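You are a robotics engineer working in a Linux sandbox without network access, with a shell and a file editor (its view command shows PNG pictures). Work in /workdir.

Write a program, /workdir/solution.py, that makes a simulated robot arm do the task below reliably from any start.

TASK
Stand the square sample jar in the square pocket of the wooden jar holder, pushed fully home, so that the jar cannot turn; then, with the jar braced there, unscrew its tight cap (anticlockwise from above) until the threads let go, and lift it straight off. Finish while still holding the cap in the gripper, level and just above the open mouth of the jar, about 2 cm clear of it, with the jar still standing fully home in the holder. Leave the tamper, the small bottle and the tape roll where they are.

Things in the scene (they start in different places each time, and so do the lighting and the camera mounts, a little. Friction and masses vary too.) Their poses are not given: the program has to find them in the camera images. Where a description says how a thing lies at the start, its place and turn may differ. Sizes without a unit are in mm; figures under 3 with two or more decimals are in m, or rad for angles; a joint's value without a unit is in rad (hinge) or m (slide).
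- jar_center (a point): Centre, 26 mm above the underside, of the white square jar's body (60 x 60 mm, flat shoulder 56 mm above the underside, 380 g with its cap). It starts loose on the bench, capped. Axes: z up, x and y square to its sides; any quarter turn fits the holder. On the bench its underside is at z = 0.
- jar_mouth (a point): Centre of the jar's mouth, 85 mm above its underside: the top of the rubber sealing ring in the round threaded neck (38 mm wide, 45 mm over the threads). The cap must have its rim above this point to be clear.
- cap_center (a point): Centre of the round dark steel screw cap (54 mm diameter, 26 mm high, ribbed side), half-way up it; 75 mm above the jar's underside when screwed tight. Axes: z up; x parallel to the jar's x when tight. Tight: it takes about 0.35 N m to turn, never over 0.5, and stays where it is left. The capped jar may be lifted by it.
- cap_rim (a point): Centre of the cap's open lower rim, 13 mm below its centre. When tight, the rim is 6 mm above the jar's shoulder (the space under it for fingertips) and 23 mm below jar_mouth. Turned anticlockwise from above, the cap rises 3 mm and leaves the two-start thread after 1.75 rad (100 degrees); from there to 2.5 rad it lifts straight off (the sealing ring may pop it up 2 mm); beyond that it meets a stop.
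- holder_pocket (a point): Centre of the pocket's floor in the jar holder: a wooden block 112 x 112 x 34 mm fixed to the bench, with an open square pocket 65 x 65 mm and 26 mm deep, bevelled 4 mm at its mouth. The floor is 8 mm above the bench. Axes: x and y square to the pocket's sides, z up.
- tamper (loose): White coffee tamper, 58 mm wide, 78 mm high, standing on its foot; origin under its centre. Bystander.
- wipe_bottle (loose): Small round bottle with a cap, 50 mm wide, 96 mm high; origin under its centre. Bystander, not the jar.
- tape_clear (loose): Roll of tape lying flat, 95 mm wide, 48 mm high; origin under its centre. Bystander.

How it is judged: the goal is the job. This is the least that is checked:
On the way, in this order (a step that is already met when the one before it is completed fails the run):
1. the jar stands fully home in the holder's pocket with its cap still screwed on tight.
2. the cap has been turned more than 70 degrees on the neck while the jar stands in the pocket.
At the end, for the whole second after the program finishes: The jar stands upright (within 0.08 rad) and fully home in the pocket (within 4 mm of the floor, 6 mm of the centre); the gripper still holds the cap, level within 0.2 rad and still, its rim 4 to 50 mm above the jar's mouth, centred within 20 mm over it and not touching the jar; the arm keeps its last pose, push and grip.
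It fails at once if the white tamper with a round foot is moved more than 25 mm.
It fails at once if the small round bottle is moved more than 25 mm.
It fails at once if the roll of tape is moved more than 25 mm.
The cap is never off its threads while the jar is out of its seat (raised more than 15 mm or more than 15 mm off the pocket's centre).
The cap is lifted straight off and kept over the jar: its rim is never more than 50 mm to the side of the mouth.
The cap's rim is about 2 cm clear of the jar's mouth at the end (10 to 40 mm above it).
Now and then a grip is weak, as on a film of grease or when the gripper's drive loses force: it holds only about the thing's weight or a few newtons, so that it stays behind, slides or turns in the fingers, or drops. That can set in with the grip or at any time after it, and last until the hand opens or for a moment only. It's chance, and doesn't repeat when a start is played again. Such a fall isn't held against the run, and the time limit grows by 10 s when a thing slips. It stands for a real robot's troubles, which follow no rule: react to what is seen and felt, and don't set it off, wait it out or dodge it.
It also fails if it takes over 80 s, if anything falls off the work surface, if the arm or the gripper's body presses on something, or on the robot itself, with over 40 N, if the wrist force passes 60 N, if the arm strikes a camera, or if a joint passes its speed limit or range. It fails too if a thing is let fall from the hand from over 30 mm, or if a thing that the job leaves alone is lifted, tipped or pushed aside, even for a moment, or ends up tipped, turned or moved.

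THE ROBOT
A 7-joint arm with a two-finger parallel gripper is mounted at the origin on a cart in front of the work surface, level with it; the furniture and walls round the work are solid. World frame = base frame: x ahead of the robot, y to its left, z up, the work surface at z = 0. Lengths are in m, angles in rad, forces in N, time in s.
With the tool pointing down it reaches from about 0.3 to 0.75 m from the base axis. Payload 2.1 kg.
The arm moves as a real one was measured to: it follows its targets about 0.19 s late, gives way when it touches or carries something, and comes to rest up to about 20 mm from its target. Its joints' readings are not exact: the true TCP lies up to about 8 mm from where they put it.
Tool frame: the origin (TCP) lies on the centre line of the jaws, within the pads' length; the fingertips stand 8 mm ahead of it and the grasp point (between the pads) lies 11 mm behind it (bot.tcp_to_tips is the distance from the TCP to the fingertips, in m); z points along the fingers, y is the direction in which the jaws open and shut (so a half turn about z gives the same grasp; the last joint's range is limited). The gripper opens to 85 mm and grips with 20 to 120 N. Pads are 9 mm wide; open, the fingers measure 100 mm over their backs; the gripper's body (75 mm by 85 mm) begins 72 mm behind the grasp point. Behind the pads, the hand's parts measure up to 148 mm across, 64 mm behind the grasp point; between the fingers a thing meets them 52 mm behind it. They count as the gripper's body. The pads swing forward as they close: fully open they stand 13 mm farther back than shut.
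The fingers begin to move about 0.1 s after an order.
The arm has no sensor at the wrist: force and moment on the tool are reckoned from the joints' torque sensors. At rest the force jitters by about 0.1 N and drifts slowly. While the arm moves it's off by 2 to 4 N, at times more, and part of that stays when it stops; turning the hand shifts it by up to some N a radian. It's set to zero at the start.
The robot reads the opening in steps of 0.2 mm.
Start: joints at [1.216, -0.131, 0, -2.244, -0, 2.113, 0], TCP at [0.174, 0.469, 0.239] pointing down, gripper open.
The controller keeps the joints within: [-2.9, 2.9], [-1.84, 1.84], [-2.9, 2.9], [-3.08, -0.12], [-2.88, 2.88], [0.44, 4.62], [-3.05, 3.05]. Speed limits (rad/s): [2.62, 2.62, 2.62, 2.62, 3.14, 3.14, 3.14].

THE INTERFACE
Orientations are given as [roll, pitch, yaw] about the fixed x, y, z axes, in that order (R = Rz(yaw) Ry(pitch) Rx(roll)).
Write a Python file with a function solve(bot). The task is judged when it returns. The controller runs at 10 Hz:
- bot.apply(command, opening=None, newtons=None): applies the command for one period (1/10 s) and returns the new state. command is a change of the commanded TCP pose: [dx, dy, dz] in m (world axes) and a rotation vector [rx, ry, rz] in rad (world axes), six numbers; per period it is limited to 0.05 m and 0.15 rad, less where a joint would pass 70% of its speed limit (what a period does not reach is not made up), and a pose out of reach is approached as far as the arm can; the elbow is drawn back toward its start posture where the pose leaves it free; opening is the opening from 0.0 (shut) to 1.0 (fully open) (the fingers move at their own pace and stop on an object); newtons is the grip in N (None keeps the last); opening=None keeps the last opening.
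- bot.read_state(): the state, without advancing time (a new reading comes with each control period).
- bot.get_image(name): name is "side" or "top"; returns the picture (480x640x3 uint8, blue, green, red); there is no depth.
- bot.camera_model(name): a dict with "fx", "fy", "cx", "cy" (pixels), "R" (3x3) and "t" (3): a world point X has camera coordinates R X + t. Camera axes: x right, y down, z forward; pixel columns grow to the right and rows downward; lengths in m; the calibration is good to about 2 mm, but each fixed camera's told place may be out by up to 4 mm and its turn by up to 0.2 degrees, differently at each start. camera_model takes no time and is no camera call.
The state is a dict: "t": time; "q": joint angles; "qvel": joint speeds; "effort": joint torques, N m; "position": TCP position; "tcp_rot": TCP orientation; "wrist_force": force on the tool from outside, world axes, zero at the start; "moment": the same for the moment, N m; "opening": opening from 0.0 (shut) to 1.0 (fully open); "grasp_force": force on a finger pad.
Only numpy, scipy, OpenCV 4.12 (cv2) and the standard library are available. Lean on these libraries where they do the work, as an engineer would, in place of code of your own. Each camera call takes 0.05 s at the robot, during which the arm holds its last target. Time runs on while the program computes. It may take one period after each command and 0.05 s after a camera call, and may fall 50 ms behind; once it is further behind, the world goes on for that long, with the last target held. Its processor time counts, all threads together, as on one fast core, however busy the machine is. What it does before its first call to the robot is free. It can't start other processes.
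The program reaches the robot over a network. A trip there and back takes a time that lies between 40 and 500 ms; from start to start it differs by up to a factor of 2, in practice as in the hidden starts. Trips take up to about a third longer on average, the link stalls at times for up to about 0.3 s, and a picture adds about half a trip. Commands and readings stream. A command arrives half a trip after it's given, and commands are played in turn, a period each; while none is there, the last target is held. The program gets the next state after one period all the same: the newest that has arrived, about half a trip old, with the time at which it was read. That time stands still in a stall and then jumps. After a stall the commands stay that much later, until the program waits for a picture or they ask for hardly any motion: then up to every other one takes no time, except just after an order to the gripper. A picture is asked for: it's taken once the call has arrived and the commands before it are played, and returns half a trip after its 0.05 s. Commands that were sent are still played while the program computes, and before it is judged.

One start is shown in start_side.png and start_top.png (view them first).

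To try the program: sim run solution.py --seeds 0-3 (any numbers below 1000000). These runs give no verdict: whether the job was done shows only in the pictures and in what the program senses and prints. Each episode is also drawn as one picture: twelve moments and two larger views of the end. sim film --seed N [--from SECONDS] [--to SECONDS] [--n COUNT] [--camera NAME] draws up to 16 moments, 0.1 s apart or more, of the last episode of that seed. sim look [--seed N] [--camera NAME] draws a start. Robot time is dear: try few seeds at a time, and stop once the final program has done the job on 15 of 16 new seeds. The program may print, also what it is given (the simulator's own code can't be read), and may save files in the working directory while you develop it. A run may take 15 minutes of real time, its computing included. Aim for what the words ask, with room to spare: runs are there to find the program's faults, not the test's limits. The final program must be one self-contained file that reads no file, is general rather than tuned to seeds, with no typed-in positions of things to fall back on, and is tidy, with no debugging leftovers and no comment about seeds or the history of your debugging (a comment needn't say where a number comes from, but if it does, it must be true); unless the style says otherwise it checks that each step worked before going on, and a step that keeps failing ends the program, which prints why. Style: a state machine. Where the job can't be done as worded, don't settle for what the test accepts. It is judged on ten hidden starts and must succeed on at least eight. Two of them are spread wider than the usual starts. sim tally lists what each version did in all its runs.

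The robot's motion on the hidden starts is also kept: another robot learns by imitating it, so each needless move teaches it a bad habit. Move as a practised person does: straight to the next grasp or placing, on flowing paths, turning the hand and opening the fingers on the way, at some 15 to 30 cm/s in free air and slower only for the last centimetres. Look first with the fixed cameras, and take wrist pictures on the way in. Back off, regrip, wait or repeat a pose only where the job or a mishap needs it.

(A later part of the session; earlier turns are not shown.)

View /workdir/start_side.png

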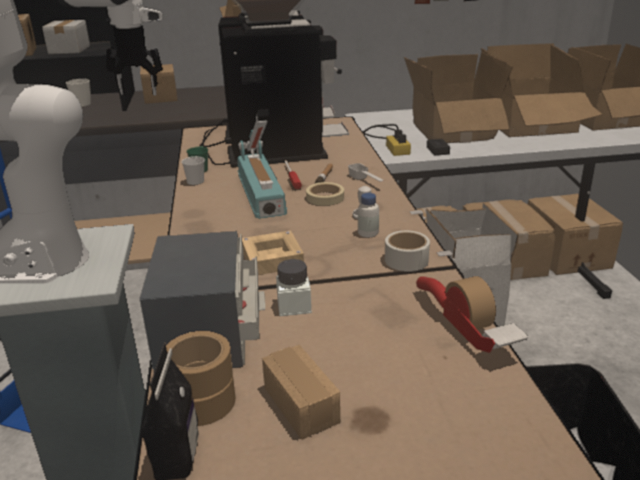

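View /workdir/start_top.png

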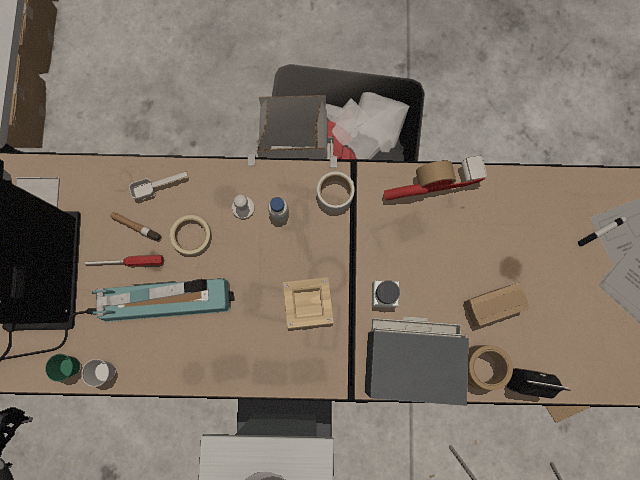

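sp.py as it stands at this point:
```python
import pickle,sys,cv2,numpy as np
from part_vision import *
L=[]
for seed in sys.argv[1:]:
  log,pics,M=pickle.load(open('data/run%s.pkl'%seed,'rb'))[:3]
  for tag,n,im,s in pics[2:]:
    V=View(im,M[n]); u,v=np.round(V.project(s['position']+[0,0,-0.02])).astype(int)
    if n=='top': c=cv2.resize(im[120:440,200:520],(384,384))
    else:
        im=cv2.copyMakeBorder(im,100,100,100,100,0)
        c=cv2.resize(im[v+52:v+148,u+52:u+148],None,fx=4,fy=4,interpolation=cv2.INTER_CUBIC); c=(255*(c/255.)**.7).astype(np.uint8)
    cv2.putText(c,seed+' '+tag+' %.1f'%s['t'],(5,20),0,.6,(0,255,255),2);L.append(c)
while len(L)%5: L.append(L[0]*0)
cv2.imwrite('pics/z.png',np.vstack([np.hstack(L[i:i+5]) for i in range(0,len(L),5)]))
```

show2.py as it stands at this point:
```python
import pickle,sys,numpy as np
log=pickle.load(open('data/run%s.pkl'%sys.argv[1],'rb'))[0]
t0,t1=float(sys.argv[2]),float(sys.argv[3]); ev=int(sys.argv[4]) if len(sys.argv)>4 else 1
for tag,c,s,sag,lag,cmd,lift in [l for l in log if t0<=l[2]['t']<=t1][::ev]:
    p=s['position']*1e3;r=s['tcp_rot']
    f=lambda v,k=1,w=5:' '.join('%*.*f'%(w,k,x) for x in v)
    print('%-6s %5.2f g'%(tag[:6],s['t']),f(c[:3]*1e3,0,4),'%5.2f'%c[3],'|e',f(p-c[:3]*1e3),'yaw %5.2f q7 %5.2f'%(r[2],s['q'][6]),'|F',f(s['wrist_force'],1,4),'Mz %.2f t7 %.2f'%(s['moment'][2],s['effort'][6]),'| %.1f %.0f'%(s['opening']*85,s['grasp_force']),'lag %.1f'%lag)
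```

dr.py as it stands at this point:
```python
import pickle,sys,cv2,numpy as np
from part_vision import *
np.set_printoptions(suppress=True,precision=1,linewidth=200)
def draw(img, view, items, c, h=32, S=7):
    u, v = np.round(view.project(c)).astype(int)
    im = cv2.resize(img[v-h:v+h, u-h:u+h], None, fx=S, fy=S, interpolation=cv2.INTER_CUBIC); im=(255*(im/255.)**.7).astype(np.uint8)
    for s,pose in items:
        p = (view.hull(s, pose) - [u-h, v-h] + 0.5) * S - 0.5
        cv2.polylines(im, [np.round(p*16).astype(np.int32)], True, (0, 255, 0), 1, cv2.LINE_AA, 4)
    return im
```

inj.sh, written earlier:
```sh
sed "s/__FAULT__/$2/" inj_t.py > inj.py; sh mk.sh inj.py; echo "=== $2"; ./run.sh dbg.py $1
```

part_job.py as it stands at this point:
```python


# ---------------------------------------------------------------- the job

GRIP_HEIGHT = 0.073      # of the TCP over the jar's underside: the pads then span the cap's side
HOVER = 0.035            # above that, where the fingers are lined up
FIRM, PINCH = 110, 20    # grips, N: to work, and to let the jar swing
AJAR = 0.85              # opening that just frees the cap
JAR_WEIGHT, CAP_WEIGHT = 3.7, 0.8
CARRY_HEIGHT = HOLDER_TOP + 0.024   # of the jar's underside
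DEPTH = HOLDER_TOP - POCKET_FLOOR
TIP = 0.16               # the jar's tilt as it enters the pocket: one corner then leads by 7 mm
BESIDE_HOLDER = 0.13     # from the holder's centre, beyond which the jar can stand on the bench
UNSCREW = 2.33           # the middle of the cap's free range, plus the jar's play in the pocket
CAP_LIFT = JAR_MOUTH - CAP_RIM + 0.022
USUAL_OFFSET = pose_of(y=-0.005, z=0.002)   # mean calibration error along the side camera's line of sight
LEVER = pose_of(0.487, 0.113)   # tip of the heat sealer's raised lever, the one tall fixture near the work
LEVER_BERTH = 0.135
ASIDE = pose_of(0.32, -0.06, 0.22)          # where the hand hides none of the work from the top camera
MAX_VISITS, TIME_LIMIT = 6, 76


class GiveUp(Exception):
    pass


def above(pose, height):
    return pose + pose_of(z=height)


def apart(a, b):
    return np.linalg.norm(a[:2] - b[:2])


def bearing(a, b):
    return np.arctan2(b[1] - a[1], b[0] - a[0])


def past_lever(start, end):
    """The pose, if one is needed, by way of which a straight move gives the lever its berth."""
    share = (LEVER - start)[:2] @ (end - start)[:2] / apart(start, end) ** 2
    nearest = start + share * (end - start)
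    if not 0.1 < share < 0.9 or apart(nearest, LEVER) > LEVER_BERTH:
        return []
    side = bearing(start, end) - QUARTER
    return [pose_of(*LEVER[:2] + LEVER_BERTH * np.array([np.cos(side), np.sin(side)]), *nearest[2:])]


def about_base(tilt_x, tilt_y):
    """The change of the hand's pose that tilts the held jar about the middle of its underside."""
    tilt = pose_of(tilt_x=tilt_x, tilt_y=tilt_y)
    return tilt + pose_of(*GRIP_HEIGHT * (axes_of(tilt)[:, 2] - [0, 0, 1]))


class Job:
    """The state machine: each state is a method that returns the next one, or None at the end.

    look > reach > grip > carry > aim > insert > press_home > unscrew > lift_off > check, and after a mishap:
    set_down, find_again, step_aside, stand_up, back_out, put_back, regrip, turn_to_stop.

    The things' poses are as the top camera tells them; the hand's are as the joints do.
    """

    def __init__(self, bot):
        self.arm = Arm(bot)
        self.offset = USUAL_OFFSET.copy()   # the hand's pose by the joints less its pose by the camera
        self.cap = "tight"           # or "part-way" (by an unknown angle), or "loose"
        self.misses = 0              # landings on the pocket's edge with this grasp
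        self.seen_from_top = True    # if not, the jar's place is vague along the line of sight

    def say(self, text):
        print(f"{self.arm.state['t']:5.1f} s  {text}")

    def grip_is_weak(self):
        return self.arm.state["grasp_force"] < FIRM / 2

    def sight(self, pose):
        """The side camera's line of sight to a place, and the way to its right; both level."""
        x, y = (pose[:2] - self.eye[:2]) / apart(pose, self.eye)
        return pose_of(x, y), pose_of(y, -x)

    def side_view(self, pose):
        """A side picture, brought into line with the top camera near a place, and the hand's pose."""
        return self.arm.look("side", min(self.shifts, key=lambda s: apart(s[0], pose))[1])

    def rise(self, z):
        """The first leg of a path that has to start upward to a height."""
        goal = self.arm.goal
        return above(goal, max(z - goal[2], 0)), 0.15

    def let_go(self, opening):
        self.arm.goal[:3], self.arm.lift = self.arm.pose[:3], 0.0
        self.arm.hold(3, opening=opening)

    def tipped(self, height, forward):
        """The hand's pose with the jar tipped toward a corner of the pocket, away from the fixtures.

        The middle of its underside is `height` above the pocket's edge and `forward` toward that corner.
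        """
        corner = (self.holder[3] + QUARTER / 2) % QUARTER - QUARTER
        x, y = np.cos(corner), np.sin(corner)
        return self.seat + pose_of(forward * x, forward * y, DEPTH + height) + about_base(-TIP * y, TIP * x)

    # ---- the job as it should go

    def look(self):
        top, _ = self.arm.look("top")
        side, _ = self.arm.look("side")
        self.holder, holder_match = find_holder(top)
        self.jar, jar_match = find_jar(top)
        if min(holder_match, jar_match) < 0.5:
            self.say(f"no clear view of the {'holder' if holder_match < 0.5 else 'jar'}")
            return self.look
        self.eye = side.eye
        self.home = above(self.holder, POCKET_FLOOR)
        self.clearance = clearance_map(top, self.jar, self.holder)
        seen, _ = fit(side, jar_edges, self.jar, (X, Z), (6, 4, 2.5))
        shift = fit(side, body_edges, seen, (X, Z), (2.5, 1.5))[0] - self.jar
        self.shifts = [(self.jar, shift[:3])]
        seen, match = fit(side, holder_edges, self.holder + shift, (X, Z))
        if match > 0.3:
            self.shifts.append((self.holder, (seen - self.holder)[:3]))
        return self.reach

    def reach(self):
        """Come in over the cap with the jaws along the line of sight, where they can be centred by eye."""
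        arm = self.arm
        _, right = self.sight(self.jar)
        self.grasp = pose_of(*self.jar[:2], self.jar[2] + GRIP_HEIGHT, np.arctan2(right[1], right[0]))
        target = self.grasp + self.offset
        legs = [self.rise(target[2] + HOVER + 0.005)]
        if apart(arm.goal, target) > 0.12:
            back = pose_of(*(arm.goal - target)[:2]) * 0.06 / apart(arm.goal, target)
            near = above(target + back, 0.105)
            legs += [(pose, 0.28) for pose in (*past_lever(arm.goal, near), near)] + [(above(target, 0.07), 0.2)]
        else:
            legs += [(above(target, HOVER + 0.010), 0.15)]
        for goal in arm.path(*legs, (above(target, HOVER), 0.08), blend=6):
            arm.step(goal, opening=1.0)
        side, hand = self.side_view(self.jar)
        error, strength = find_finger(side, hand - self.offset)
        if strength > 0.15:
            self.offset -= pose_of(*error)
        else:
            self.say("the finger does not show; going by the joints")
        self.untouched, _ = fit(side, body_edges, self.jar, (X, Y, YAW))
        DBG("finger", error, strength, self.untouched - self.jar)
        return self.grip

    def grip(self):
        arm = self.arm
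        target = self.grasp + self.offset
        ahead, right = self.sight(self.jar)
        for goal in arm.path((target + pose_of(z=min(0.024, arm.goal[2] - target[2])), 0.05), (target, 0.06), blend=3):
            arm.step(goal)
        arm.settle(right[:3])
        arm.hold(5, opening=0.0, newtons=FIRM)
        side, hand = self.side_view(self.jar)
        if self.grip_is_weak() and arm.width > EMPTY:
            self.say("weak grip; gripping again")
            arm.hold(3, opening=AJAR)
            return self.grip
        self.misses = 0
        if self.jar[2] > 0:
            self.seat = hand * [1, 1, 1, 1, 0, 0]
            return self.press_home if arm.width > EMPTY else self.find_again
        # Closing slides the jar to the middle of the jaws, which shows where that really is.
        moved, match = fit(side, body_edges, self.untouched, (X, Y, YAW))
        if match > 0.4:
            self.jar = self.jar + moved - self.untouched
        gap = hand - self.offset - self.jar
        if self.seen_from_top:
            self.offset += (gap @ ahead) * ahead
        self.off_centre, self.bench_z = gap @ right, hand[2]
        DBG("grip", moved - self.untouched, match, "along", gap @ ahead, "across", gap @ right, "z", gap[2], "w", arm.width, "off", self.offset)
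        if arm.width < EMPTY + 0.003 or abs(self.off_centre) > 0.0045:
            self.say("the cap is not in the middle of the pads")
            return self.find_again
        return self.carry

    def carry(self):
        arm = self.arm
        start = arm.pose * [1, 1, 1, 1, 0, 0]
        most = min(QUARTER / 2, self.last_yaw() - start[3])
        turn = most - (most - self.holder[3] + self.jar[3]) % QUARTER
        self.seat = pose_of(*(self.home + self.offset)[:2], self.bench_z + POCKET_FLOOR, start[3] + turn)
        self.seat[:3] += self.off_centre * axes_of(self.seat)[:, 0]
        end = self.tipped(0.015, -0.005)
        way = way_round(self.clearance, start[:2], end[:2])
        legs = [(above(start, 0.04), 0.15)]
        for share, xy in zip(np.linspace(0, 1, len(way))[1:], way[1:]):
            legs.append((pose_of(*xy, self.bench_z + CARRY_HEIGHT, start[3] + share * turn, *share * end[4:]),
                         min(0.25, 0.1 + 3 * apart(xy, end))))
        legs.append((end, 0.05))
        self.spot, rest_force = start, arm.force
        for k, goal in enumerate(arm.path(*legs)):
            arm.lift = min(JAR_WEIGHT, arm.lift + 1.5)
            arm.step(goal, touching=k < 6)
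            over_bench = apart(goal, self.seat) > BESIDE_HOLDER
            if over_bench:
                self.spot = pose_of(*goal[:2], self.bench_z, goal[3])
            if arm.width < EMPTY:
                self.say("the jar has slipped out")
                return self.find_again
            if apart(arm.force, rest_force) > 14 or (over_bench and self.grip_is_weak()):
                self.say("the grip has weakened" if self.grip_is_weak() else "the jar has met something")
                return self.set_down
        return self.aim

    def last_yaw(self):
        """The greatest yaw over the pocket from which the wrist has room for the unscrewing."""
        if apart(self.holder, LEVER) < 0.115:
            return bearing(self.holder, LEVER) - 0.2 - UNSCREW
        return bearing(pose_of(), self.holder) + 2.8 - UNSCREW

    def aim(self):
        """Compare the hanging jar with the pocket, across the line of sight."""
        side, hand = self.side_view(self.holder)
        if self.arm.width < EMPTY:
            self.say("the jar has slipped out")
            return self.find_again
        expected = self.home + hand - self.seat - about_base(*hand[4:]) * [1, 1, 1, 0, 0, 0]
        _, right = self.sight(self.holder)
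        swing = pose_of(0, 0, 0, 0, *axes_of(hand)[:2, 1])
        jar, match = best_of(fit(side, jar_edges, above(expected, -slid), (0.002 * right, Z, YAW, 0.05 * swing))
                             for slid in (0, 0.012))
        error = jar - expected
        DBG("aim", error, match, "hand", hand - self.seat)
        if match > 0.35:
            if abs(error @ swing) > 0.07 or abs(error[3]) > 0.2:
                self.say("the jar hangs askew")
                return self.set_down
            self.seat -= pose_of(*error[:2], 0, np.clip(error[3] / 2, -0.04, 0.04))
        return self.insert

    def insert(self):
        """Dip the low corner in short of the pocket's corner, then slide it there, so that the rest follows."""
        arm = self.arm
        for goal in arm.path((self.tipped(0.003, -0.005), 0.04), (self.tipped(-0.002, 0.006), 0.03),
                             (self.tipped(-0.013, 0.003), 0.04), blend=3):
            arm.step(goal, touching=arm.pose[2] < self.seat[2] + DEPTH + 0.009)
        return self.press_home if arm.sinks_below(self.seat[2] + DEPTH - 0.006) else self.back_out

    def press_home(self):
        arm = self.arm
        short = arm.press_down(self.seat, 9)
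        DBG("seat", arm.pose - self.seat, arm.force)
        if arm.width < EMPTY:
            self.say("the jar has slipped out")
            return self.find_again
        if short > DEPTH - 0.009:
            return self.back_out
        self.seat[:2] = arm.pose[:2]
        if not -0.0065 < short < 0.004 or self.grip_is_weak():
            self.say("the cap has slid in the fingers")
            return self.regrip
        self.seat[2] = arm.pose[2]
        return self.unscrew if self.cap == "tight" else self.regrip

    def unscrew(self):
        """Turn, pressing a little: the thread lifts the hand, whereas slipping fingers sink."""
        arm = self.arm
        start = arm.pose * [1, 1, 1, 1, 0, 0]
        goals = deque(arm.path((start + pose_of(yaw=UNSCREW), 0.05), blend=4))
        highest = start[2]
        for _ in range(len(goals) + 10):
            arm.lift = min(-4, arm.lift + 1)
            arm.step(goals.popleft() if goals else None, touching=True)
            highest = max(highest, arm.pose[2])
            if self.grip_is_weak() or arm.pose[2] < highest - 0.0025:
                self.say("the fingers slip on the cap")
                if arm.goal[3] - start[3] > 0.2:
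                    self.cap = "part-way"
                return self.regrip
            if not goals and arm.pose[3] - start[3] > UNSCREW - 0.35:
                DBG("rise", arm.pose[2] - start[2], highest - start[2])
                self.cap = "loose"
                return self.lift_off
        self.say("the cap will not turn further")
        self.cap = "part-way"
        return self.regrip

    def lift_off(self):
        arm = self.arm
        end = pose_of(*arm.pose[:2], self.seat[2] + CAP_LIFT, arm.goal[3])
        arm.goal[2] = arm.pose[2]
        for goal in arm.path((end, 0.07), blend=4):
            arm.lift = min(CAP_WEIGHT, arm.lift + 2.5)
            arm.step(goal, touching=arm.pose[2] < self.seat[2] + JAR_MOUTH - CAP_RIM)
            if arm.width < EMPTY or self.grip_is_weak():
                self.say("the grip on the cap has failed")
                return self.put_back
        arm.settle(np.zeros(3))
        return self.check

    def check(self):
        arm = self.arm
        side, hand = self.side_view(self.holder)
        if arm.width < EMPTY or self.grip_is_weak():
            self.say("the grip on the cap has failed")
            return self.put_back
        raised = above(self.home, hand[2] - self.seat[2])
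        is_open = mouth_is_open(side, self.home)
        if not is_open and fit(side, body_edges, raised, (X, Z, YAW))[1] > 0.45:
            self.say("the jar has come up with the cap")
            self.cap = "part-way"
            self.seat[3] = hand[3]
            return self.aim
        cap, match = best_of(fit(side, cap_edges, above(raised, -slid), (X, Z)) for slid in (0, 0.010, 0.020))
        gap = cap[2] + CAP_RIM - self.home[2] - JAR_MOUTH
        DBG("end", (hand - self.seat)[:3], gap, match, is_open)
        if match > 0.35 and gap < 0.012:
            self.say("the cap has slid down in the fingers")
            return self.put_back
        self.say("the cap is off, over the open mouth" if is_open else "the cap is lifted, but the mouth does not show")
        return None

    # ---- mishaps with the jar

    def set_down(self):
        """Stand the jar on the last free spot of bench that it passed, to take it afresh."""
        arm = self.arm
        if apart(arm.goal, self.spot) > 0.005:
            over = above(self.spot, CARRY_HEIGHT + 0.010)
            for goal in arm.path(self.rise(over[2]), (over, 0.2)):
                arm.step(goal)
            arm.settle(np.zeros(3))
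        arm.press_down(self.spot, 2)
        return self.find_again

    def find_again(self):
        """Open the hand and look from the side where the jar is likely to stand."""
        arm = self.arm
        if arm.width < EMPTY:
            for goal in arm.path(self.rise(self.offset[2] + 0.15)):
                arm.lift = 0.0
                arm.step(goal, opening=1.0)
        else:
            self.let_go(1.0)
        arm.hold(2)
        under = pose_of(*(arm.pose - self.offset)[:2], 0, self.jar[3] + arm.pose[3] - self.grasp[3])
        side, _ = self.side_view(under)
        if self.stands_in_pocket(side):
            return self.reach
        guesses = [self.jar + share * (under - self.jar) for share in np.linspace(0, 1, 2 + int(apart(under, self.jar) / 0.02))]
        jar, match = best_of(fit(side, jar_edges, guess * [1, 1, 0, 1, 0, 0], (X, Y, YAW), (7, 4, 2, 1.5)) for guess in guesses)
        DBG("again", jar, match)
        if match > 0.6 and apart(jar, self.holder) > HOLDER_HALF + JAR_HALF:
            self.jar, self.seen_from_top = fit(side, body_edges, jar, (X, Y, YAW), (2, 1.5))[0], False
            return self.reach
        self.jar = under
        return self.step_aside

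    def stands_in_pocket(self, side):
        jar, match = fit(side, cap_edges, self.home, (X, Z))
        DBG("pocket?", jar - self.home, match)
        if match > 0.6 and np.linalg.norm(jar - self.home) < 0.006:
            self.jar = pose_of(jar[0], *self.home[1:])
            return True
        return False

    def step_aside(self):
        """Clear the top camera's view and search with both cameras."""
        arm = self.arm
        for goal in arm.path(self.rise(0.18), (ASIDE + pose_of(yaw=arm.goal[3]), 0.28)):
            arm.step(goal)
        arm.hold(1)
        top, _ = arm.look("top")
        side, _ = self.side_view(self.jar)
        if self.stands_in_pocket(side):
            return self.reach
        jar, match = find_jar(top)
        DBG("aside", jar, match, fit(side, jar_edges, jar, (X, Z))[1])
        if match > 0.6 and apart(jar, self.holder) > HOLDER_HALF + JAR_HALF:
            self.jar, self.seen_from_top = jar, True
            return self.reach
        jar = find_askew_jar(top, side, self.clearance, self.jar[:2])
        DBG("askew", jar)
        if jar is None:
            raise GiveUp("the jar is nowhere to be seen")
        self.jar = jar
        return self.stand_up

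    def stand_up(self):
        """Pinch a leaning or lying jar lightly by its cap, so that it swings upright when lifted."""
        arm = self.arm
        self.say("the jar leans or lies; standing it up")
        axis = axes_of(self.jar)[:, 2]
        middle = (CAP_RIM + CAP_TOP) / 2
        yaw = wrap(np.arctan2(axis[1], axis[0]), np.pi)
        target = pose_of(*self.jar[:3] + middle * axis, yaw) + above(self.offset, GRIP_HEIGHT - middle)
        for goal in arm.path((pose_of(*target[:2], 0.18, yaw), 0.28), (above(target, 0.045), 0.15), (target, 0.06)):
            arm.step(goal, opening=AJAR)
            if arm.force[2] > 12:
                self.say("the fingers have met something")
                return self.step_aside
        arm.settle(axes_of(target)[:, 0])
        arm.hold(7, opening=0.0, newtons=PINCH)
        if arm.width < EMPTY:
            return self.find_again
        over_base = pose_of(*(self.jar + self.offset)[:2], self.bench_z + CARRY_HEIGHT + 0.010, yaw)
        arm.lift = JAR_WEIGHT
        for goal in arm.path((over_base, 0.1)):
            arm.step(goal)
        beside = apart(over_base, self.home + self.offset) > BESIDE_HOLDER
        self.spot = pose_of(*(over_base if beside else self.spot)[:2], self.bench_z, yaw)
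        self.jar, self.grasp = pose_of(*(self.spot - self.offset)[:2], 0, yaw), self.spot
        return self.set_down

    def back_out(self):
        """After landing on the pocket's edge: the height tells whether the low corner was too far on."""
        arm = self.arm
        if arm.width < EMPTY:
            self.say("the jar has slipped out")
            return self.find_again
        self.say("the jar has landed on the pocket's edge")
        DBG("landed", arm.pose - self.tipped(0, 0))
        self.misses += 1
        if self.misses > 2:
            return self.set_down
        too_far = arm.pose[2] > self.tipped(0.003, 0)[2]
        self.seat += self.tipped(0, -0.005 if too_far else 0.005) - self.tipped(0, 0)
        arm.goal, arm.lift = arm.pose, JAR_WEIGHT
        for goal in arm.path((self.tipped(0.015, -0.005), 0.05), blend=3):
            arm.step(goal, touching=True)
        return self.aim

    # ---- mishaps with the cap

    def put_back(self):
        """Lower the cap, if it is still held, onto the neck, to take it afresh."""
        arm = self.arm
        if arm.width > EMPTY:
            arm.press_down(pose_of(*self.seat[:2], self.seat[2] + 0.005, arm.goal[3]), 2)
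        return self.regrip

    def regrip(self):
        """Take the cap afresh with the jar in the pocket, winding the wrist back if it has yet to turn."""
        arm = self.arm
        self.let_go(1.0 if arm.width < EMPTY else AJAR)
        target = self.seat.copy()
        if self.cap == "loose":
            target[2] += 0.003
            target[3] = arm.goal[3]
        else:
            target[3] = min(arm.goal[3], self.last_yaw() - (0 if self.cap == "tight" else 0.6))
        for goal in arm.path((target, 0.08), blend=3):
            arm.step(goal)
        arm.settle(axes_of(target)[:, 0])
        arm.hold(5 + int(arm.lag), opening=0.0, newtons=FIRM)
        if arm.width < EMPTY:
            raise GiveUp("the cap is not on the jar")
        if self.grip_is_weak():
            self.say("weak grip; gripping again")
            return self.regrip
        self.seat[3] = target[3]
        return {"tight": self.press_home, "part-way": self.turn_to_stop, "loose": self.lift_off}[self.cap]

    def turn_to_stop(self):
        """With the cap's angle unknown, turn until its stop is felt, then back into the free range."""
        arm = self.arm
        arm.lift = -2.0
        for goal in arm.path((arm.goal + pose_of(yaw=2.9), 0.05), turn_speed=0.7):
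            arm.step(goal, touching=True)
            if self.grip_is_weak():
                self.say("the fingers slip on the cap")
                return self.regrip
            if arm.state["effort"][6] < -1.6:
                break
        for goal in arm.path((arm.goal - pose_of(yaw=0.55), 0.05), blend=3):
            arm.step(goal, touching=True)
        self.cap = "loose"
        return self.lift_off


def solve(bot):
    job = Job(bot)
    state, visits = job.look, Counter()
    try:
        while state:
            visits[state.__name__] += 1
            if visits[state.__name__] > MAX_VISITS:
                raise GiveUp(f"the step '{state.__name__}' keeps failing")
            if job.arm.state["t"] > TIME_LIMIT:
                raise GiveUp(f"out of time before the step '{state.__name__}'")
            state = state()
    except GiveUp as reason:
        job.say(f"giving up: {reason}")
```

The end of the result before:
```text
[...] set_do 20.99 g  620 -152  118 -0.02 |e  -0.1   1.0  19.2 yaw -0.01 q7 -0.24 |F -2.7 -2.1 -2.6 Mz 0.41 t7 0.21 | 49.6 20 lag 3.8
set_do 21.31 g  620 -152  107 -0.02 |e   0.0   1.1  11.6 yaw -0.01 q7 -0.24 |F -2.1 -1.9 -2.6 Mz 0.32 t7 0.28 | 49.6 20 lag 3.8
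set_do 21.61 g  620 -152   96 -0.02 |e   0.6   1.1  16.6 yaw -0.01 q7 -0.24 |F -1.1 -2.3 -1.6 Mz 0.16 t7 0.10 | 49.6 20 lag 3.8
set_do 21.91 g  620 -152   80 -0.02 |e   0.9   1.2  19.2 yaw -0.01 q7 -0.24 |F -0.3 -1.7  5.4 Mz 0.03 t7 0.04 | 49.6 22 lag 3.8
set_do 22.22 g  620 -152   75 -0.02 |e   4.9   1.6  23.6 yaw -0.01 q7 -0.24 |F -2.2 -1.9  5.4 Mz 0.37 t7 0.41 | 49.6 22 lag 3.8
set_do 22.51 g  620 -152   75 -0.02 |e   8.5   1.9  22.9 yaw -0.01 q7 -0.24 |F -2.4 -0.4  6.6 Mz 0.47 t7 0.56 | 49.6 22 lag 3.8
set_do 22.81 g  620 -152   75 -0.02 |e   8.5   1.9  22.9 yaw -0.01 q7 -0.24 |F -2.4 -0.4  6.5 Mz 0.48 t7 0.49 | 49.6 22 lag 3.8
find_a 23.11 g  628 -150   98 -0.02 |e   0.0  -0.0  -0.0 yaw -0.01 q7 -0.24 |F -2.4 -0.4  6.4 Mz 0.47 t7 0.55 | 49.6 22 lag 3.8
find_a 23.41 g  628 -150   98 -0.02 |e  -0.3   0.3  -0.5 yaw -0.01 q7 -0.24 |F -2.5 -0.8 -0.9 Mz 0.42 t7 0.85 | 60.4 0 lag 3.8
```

```bash
cd /workdir && python3 - <<'P'
import pickle,itertools,numpy as np
for seed in list(range(4))+list(range(9,17))+[20,21,22,23,24]:
    log=pickle.load(open('data/run%s.pkl'%seed,'rb'))[0]
    out=[]
    for k,g in itertools.groupby(log,key=lambda l:l[0]):
        g=list(g)
        if k in('carry','insert','unscrew','lift_off'): out.append('%s %.1f/%.0f-%.1f/%.0f'%(k[:3],g[0][2]['opening']*85,g[0][2]['grasp_force'],g[-1][2]['opening']*85,g[-1][2]['grasp_force']))
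    print(seed,*out)
P
```

```text
0 car 49.9/112-49.9/112 ins 49.9/112-49.9/113 uns 49.9/113-49.9/113 lif 49.9/113-49.9/112
1 car 49.6/114-49.6/114 ins 49.6/114-49.6/115 uns 49.6/115-49.6/115 lif 49.6/115-49.6/114
2 car 49.8/114-49.8/114 ins 49.8/114-49.3/114 uns 49.3/114-49.3/113 lif 49.3/113-49.3/114
3 car 49.1/115-49.1/115 ins 49.1/114-49.1/116 uns 49.1/116-49.1/115 lif 49.1/115-49.1/115
9 car 49.4/113-49.4/113 ins 49.4/113-49.4/114 uns 49.4/114-49.4/114 lif 49.4/114-49.4/113
10 car 49.6/115-49.6/115 ins 49.6/115-49.6/115 uns 49.6/116-49.6/116 lif 49.6/116-49.6/115
11 car 49.6/113-49.6/113 ins 49.6/113-49.6/113 uns 49.6/115-49.6/114 lif 49.6/114-49.6/114
12 car 49.6/113-49.6/113 ins 49.6/113-49.6/114 uns 49.6/114-49.6/114 lif 49.6/114-49.6/113
13 car 49.1/115-49.1/114 ins 49.1/114-49.1/115 uns 49.1/116-49.1/115 lif 49.1/115-49.1/115
14 car 49.3/115-49.3/114 ins 49.3/114-49.3/116 uns 49.3/116-49.3/116 lif 49.3/116-49.3/115
15 car 48.9/114-48.9/114 ins 48.9/114-48.9/116 uns 48.9/116-48.9/116 lif 48.9/116-48.9/115
16 car 49.4/115-49.4/114 ins 49.4/114-49.4/115 ins 49.4/114-49.4/116 uns 49.4/116-49.4/115 lif 49.4/115-49.4/115
20 car 48.8/112-39.9/0 car 49.3/114-49.3/114 car 48.4/114-48.4/114 ins 48.4/114-48.4/114 uns 48.4/115-48.4/115 lif 48.4/115-48.4/114
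21 car 50.6/97-54.2/10 car 49.4/112-52.1/46 car 49.8/113-49.8/112 ins 49.8/112-49.8/112 uns 49.8/114-49.8/114 lif 49.8/114-49.8/113
22 car 49.6/111-49.6/111 ins 49.6/111-49.6/111 uns 49.6/112-49.6/112 lif 48.9/123-48.9/118
23 car 48.9/114-59.5/0 car 49.4/115-49.4/114 ins 47.8/123-47.8/123 ins 47.8/123-47.8/125 ins 47.8/123-47.8/123 uns 47.8/126-47.8/124 lif 47.8/124-47.8/123
24 car 49.1/115-49.1/114 ins 48.6/118-28.7/4 uns 50.6/116-50.6/116 lif 50.6/116-50.6/115
```

```bash
cd /workdir && python3 - <<'P'
s=open('part_job.py').read()
s=s.replace('''            arm.step(goal, touching=arm.pose[2] < self.seat[2] + DEPTH + 0.009)''','''            arm.step(goal, touching=True)''')
s=s.replace('''            if abs(error @ swing) > 0.07 or abs(error[3]) > 0.2:
                self.say("the jar hangs askew")
                return self.set_down
            self.seat -= pose_of(*error[:2], 0, np.clip(error[3] / 2, -0.04, 0.04))
''','''            if abs(error @ swing) > 0.07 or abs(error[3]) > 0.25 or error[2] < -0.009:
                self.say("the jar hangs low or askew")
                return self.set_down
            trust = 1 if self.misses or self.cap_has_shifted() else 0.3   # its turn shows only roughly
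            self.seat -= pose_of(*error[:2], 0, trust * error[3])
''')
s=s.replace('''    def sight(self''','''    def cap_has_shifted(self):
        return abs(self.arm.width - self.gripped_width) > 0.0006

    def sight(self''')
s=s.replace('''        self.misses = 0
        if self.jar[2] > 0:''','''        self.misses, self.gripped_width = 0, arm.width
        if self.jar[2] > 0:''')
s=s.replace('''        self.spot, rest_force = start, arm.force
        for k, goal in enumerate(arm.path(*legs)):
            arm.lift = min(JAR_WEIGHT, arm.lift + 1.5)
            arm.step(goal, touching=k < 6)
''','''        self.spot, rest_force = start, arm.force
        for k, goal in enumerate(arm.path(*legs)):
            arm.lift = min(JAR_WEIGHT, arm.lift + 1.5)
            arm.step(goal, touching=k < 6)
            if k == 2:
                self.gripped_width = arm.width
''')
s=s.replace("self.misses, self.gripped_width = 0, arm.width","self.misses = 0")
s=s.replace('''        highest = start[2]
''','''        highest, self.gripped_width = start[2], arm.width
''')
s=s.replace('''if self.grip_is_weak() or arm.pose[2] < highest - 0.0025:''','''if self.grip_is_weak() or self.cap_has_shifted() or arm.pose[2] < highest - 0.0025:''')
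open('part_job.py','w').write(s)
P
sh inj.sh 25 "('lift_off',5,6,'drop')"; sh inj.sh 26 "('unscrew',10,None,'drive')"; python3 sp.py 25 26
```

View /workdir/pics/z.png

```text
=== ('lift_off',5,6,'drop')
seed 25: ran (21.32 s, 0.11 s of it while the program computed)
  peaks (forces smoothed over 0.04 s; joint_speed as a share of its limit): {'wrist_N': 12.69, 'joint_speed': 0.42}
           finger [-2.9 -0.2 -1.2] 0.4378081 [-0.3 -0.5  0.  -0.1  0.   0. ]
           grip [-0.   0.6  0.  -0.3  0.   0. ] 0.8689 along -0.0009 across -0.0001 z 0.0715 w 0.0491 off [ 2.7 -5.6  3.2  0.   0.   0. ]
           aim [ 0.1 -0.  -3.  -0.6 -1.  -0.8] 0.8077 hand [ 4.6 -4.1 44.7  0.3  6.5  6. ]
           seat [ 2.9  0.7 -1.4 -0.1 -0.5 -0.1] [-1310.3  1967.4  6980.9]
           rise 0.0021 0.0030
       INJECT on 15.0167
     15.5 s  the grip on the cap has failed
           end [ 1.1  0.4 44.9] 0.0261 0.7083 True
     19.9 s  the cap is off, over the open mouth
seed 25 drawn, picture: /workdir/pics/film_56_25.png
1 run
=== ('unscrew',10,None,'drive')
seed 26: ran (22.13 s, 0.11 s of it while the program computed)
  peaks (forces smoothed over 0.04 s; joint_speed as a share of its limit): {'wrist_N': 9.26, 'joint_speed': 0.4}
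           finger [-4.2  2.   2.7] 0.6038985 [ 0.3 -0.4  0.   2.9  0.   0. ]
           grip [0.6 1.  0.  0.9 0.  0. ] 0.8500 along -0.0017 across 0.0008 z 0.0741 w 0.0496 off [ 4.  -8.7 -0.7  0.   0.   0. ]
           aim [-1.1  0.1 -3.3  0.5 -0.1 -0.4] 0.7315 hand [ 4.9 -3.3 39.2  0.2  4.4  8. ]
           seat [ 2.9  0.2 -0.5 -0.1 -0.2 -0.1] [1049.7  153.1 5420.7]
       INJECT on 13.0
     13.1 s  the fingers slip on the cap
           end [-3.1  2.7 46. ] 0.0221 0.6458 True
     20.7 s  the cap is off, over the open mouth
seed 26 drawn, picture: /workdir/pics/film_57_26.png
1 run
```

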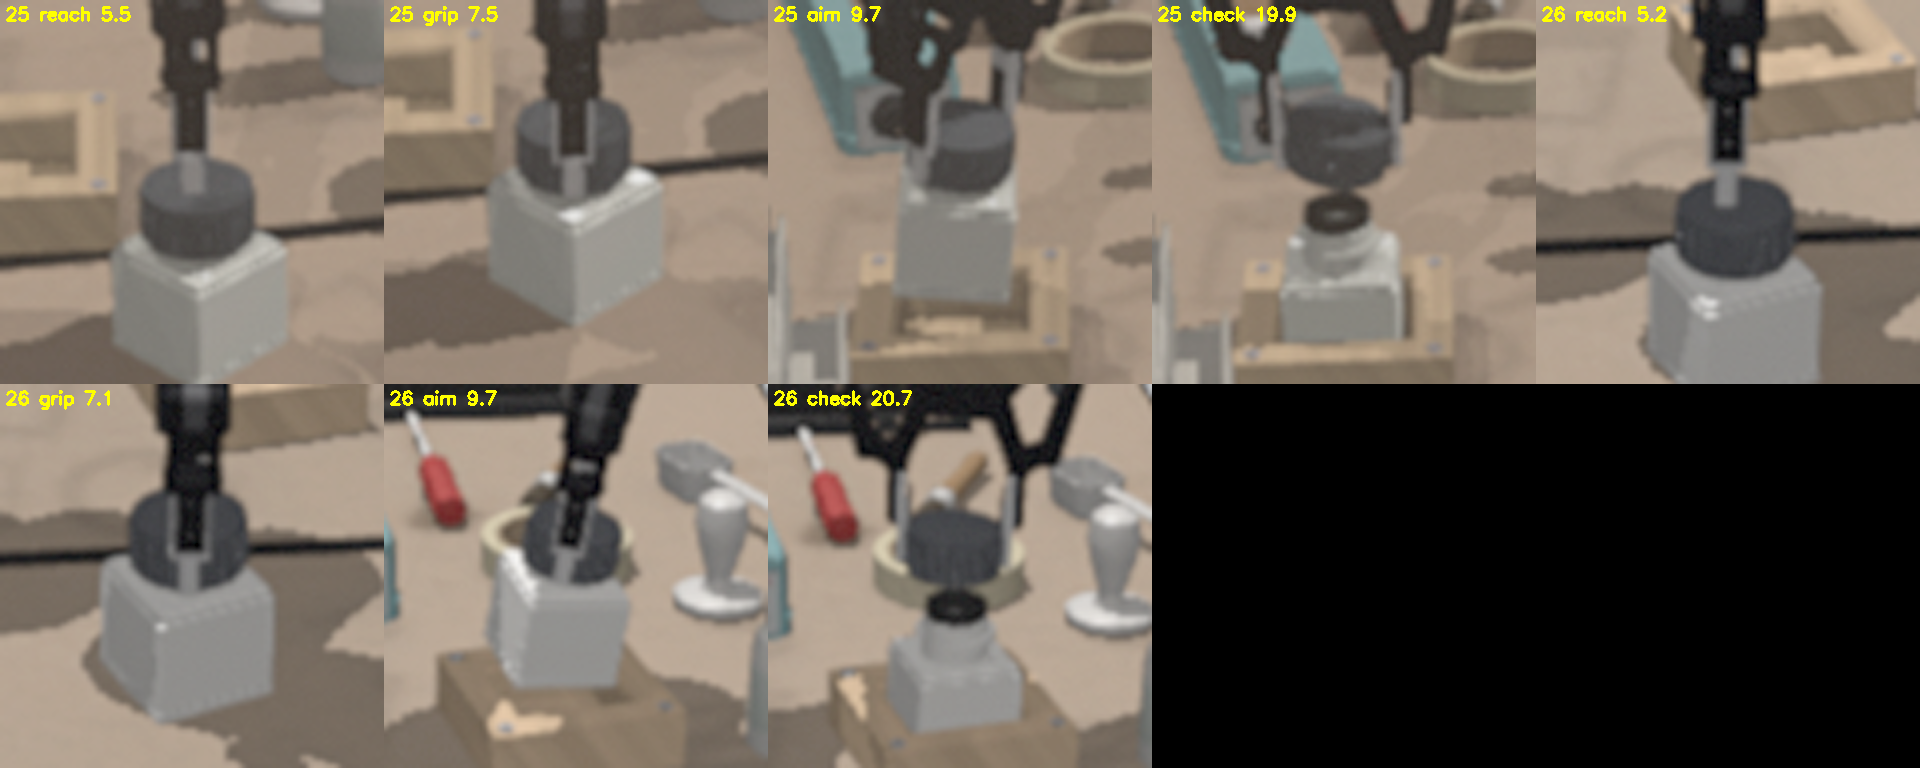

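```bash
cd /workdir && python3 show2.py 25 14.8 20 2; cat > ct.py <<'P'
from dr import *
exec(open('full.py').read())
ims=[]
mid=0.075
for seed in (0,1,2,3,9,10,11,12,13,14,15,16,20,21,22,23,24,25,26):
    log,pics,M=pickle.load(open('data/run%s.pkl'%seed,'rb'))[:3]
    top=View(pics[0][2],M['top']);side=View(pics[1][2],M['side'])
    H,_=find_holder(top);J,_=find_jar(top)
    seen,_=fit(side,jar_edges,J,(X,Z),(6,4,2.5)); sh=fit(side,body_edges,seen,(X,Z),(2.5,1.5))[0]-J
    seen,m=fit(side,holder_edges,H+sh,(X,Z)); 
    if m>.3: sh=seen-H
    tag,n,im,s=pics[-1]; v=View(im,M['side'],sh[:3])
    raised=above(H,0.008+0.045)
    c0,m0=best_of(fit(v,cap_edges,above(raised,-sl),(X,Z)) for sl in (0,.01,.02))
    fr=(X,Z,TILT_X+0.05*pose_of(y=mid),TILT_Y-0.05*pose_of(x=mid))
    c,m=fit(v,cap_edges,c0,fr,(3,2,1.5))
    print(seed,'w %.1f'%(s['opening']*85),'m0 %.2f m %.2f'%(m0,m),c[4:]*57.3,(c0-raised)[:3]*1e3)
    ims.append(draw(im,v,[(CAP,c)],raised[:3]+[0,0,.07],22,7)); cv2.putText(ims[-1],str(seed),(5,20),0,.6,(0,255,255),2)
while len(ims)%5: ims.append(ims[0]*0)
cv2.imwrite('pics/z.png',np.vstack([np.hstack(ims[i:i+5]) for i in range(0,len(ims),5)]))
P
python3 ct.py
```

View /workdir/pics/z.png

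```text
lift_o 14.82 g  500 -144   94  1.44 |e   0.1  -2.1 -10.3 yaw  1.40 q7 -1.67 |F -1.8  1.4  6.1 Mz 0.08 t7 -0.30 | 49.1 116 lag 4.8
lift_o 15.02 g  500 -145  108  1.44 |e   0.3  -1.4 -23.6 yaw  1.43 q7 -1.70 |F -2.8  1.8  4.4 Mz 0.09 t7 -0.41 | 49.1 116 lag 4.8
lift_o 15.22 g  500 -146  121  1.44 |e   0.6  -1.0 -31.5 yaw  1.44 q7 -1.70 |F -1.6  1.3 -0.0 Mz 0.07 t7 -0.37 | 49.1 116 lag 4.8
lift_o 15.43 g  500 -146  126  1.44 |e   0.6  -1.7 -23.9 yaw  1.44 q7 -1.71 |F -1.2  0.8  0.1 Mz 0.06 t7 -0.36 | 50.7 71 lag 4.8
put_ba 15.61 g  500 -146  124  1.44 |e   1.2  -2.9  -6.3 yaw  1.44 q7 -1.71 |F -1.6  0.8  1.4 Mz 0.04 t7 -0.35 | 59.5 0 lag 4.8
put_ba 15.79 g  500 -145  113  1.44 |e   0.8  -5.0  15.7 yaw  1.44 q7 -1.72 |F -1.3  0.8  2.0 Mz 0.05 t7 -0.37 | 59.5 0 lag 4.8
put_ba 16.02 g  500 -145  107  1.44 |e   0.7  -5.2  23.7 yaw  1.44 q7 -1.72 |F -1.1  1.3  0.3 Mz 0.08 t7 0.11 | 59.0 0 lag 4.8
regrip 16.22 g  500 -149  129  1.44 |e   0.2   1.1  -5.2 yaw  1.44 q7 -1.72 |F -0.9  1.3  1.3 Mz 0.08 t7 0.51 | 30.1 0 lag 4.8
regrip 16.42 g  500 -149  129  1.44 |e  -0.1   1.2 -13.3 yaw  1.44 q7 -1.71 |F -4.1  2.0  6.0 Mz 0.08 t7 0.48 | 0.8 2 lag 4.8
regrip 16.61 g  500 -148  121  1.44 |e   1.9  -0.9  -2.7 yaw  1.44 q7 -1.71 |F -2.1  1.1  0.0 Mz 0.03 t7 -0.19 | 13.3 0 lag 4.8
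regrip 16.81 g  500 -146  105  1.44 |e   3.0  -5.7  18.7 yaw  1.43 q7 -1.71 |F -2.3 -0.0  1.7 Mz -0.01 t7 -0.44 | 43.2 0 lag 4.6
regrip 17.02 g  500 -144   90  1.44 |e   0.6  -6.4  34.2 yaw  1.44 q7 -1.72 |F -1.8  0.0  0.9 Mz -0.01 t7 -0.48 | 74.4 0 lag 4.6
regrip 17.22 g  500 -144   84  1.44 |e  -1.0  -3.6  31.3 yaw  1.44 q7 -1.72 |F -2.7  0.4  2.5 Mz -0.02 t7 -0.12 | 85.1 0 lag 4.6
regrip 17.41 g  500 -144   84  1.44 |e   0.0  -1.1  12.3 yaw  1.45 q7 -1.72 |F -0.7  1.3  3.3 Mz 0.09 t7 0.54 | 85.1 0 lag 4.6
regrip 17.61 g  500 -144   84  1.44 |e  -1.9   1.4  -2.3 yaw  1.44 q7 -1.71 |F -1.7  0.2  2.0 Mz -0.01 t7 0.34 | 85.1 0 lag 4.6
regrip 17.82 g  500 -144   84  1.44 |e  -2.0   1.6  -4.3 yaw  1.44 q7 -1.71 |F -2.0  0.3  2.7 Mz 0.01 t7 0.32 | 84.4 0 lag 4.6
regrip 18.02 g  500 -144   84  1.44 |e   0.5   0.7  -3.5 yaw  1.44 q7 -1.71 |F -1.2  0.5  6.7 Mz 0.03 t7 -0.19 | 54.5 31 lag 4.6
regrip 18.22 g  500 -144   84  1.44 |e   1.0   0.8  -2.8 yaw  1.44 q7 -1.71 |F -1.8  1.2  5.8 Mz 0.02 t7 -0.38 | 50.7 113 lag 4.6
lift_o 18.42 g  500 -144   82  1.44 |e   1.0   0.8  -1.0 yaw  1.44 q7 -1.71 |F -2.0  1.1  5.8 Mz 0.02 t7 -0.36 | 50.7 113 lag 4.6
lift_o 18.61 g  500 -143   92  1.44 |e   0.8   0.6 -10.5 yaw  1.44 q7 -1.71 |F -1.9  1.0  5.8 Mz 0.00 t7 -0.35 | 50.7 113 lag 4.6
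lift_o 18.82 g  501 -143  106  1.44 |e   0.5   0.4 -24.5 yaw  1.44 q7 -1.71 |F -1.7  1.0  5.9 Mz 0.00 t7 -0.35 | 50.7 113 lag 4.6
lift_o 19.01 g  501 -143  119  1.44 |e   0.6  -0.2 -35.5 yaw  1.44 q7 -1.71 |F -0.7  1.3  1.0 Mz 0.06 t7 -0.39 | 50.7 114 lag 4.6
lift_o 19.22 g  501 -143  126  1.44 |e  -0.3  -0.8 -29.3 yaw  1.44 q7 -1.71 |F -1.8  0.2  2.5 Mz 0.01 t7 -0.43 | 50.7 114 lag 4.6
lift_o 19.42 g  501 -143  126  1.44 |e   0.2  -1.0 -12.9 yaw  1.44 q7 -1.71 |F -2.5 -0.0  1.2 Mz -0.02 t7 -0.39 | 50.7 114 lag 4.6
0 w 49.9 m0 0.46 m 0.67 [-5.4 -1.4] [-1.4  0.  -0.1]
1 w 49.6 m0 0.67 m 0.69 [-2.7  1.8] [-0.7  0.   1.2]
2 w 49.3 m0 0.65 m 0.69 [-2.1  0.4] [ 2.   0.  -0.6]
3 w 49.1 m0 0.52 m 0.65 [-4.6  0.6] [-3.4  0.  -0.5]
9 w 49.4 m0 0.71 m 0.79 [-3.7 -0.2] [-0.7  0.  -2. ]
10 w 49.6 m0 0.56 m 0.56 [-2.2  0.8] [-3.3  0.  -1.3]
11 w 49.6 m0 0.85 m 1.00 [-3.3 -0.1] [0.5 0.  2. ]
12 w 49.6 m0 0.58 m 0.65 [-2.9  2.3] [-0.5  0.  -2.4]
13 w 49.1 m0 0.60 m 0.81 [-3.9  1. ] [-0.6  0.   0.9]
14 w 49.3 m0 0.67 m 0.77 [-4.2  3.7] [0.1 0.  0.2]
15 w 48.9 m0 0.54 m 0.62 [-3.7  2.3] [-0.9  0.  -1.2]
16 w 49.4 m0 0.58 m 0.79 [-5.3  1.4] [-1.3  0.  -3.7]
20 w 48.4 m0 0.58 m 0.69 [-3.4  3.6] [-2.6  0.   2.8]
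21 w 49.8 m0 0.60 m 0.60 [-3.1  0.5] [ 0.2  0.  -3.5]
22 w 48.9 m0 0.58 m 0.58 [-3.8 -2.4] [-1.6  0.   0.3]
23 w 47.8 m0 0.54 m 0.67 [-6.2 -2.2] [-9.8  0.  -4.5]
24 w 50.6 m0 0.44 m 0.65 [ 6.6 -7.1] [ 0.3  0.  -0.6]
25 w 50.7 m0 0.71 m 0.69 [-3.2  6.6] [1.4 0.  4.1]
26 w 48.9 m0 0.65 m 0.77 [-2.3  3.5] [-1.3  0.   0.1]
```

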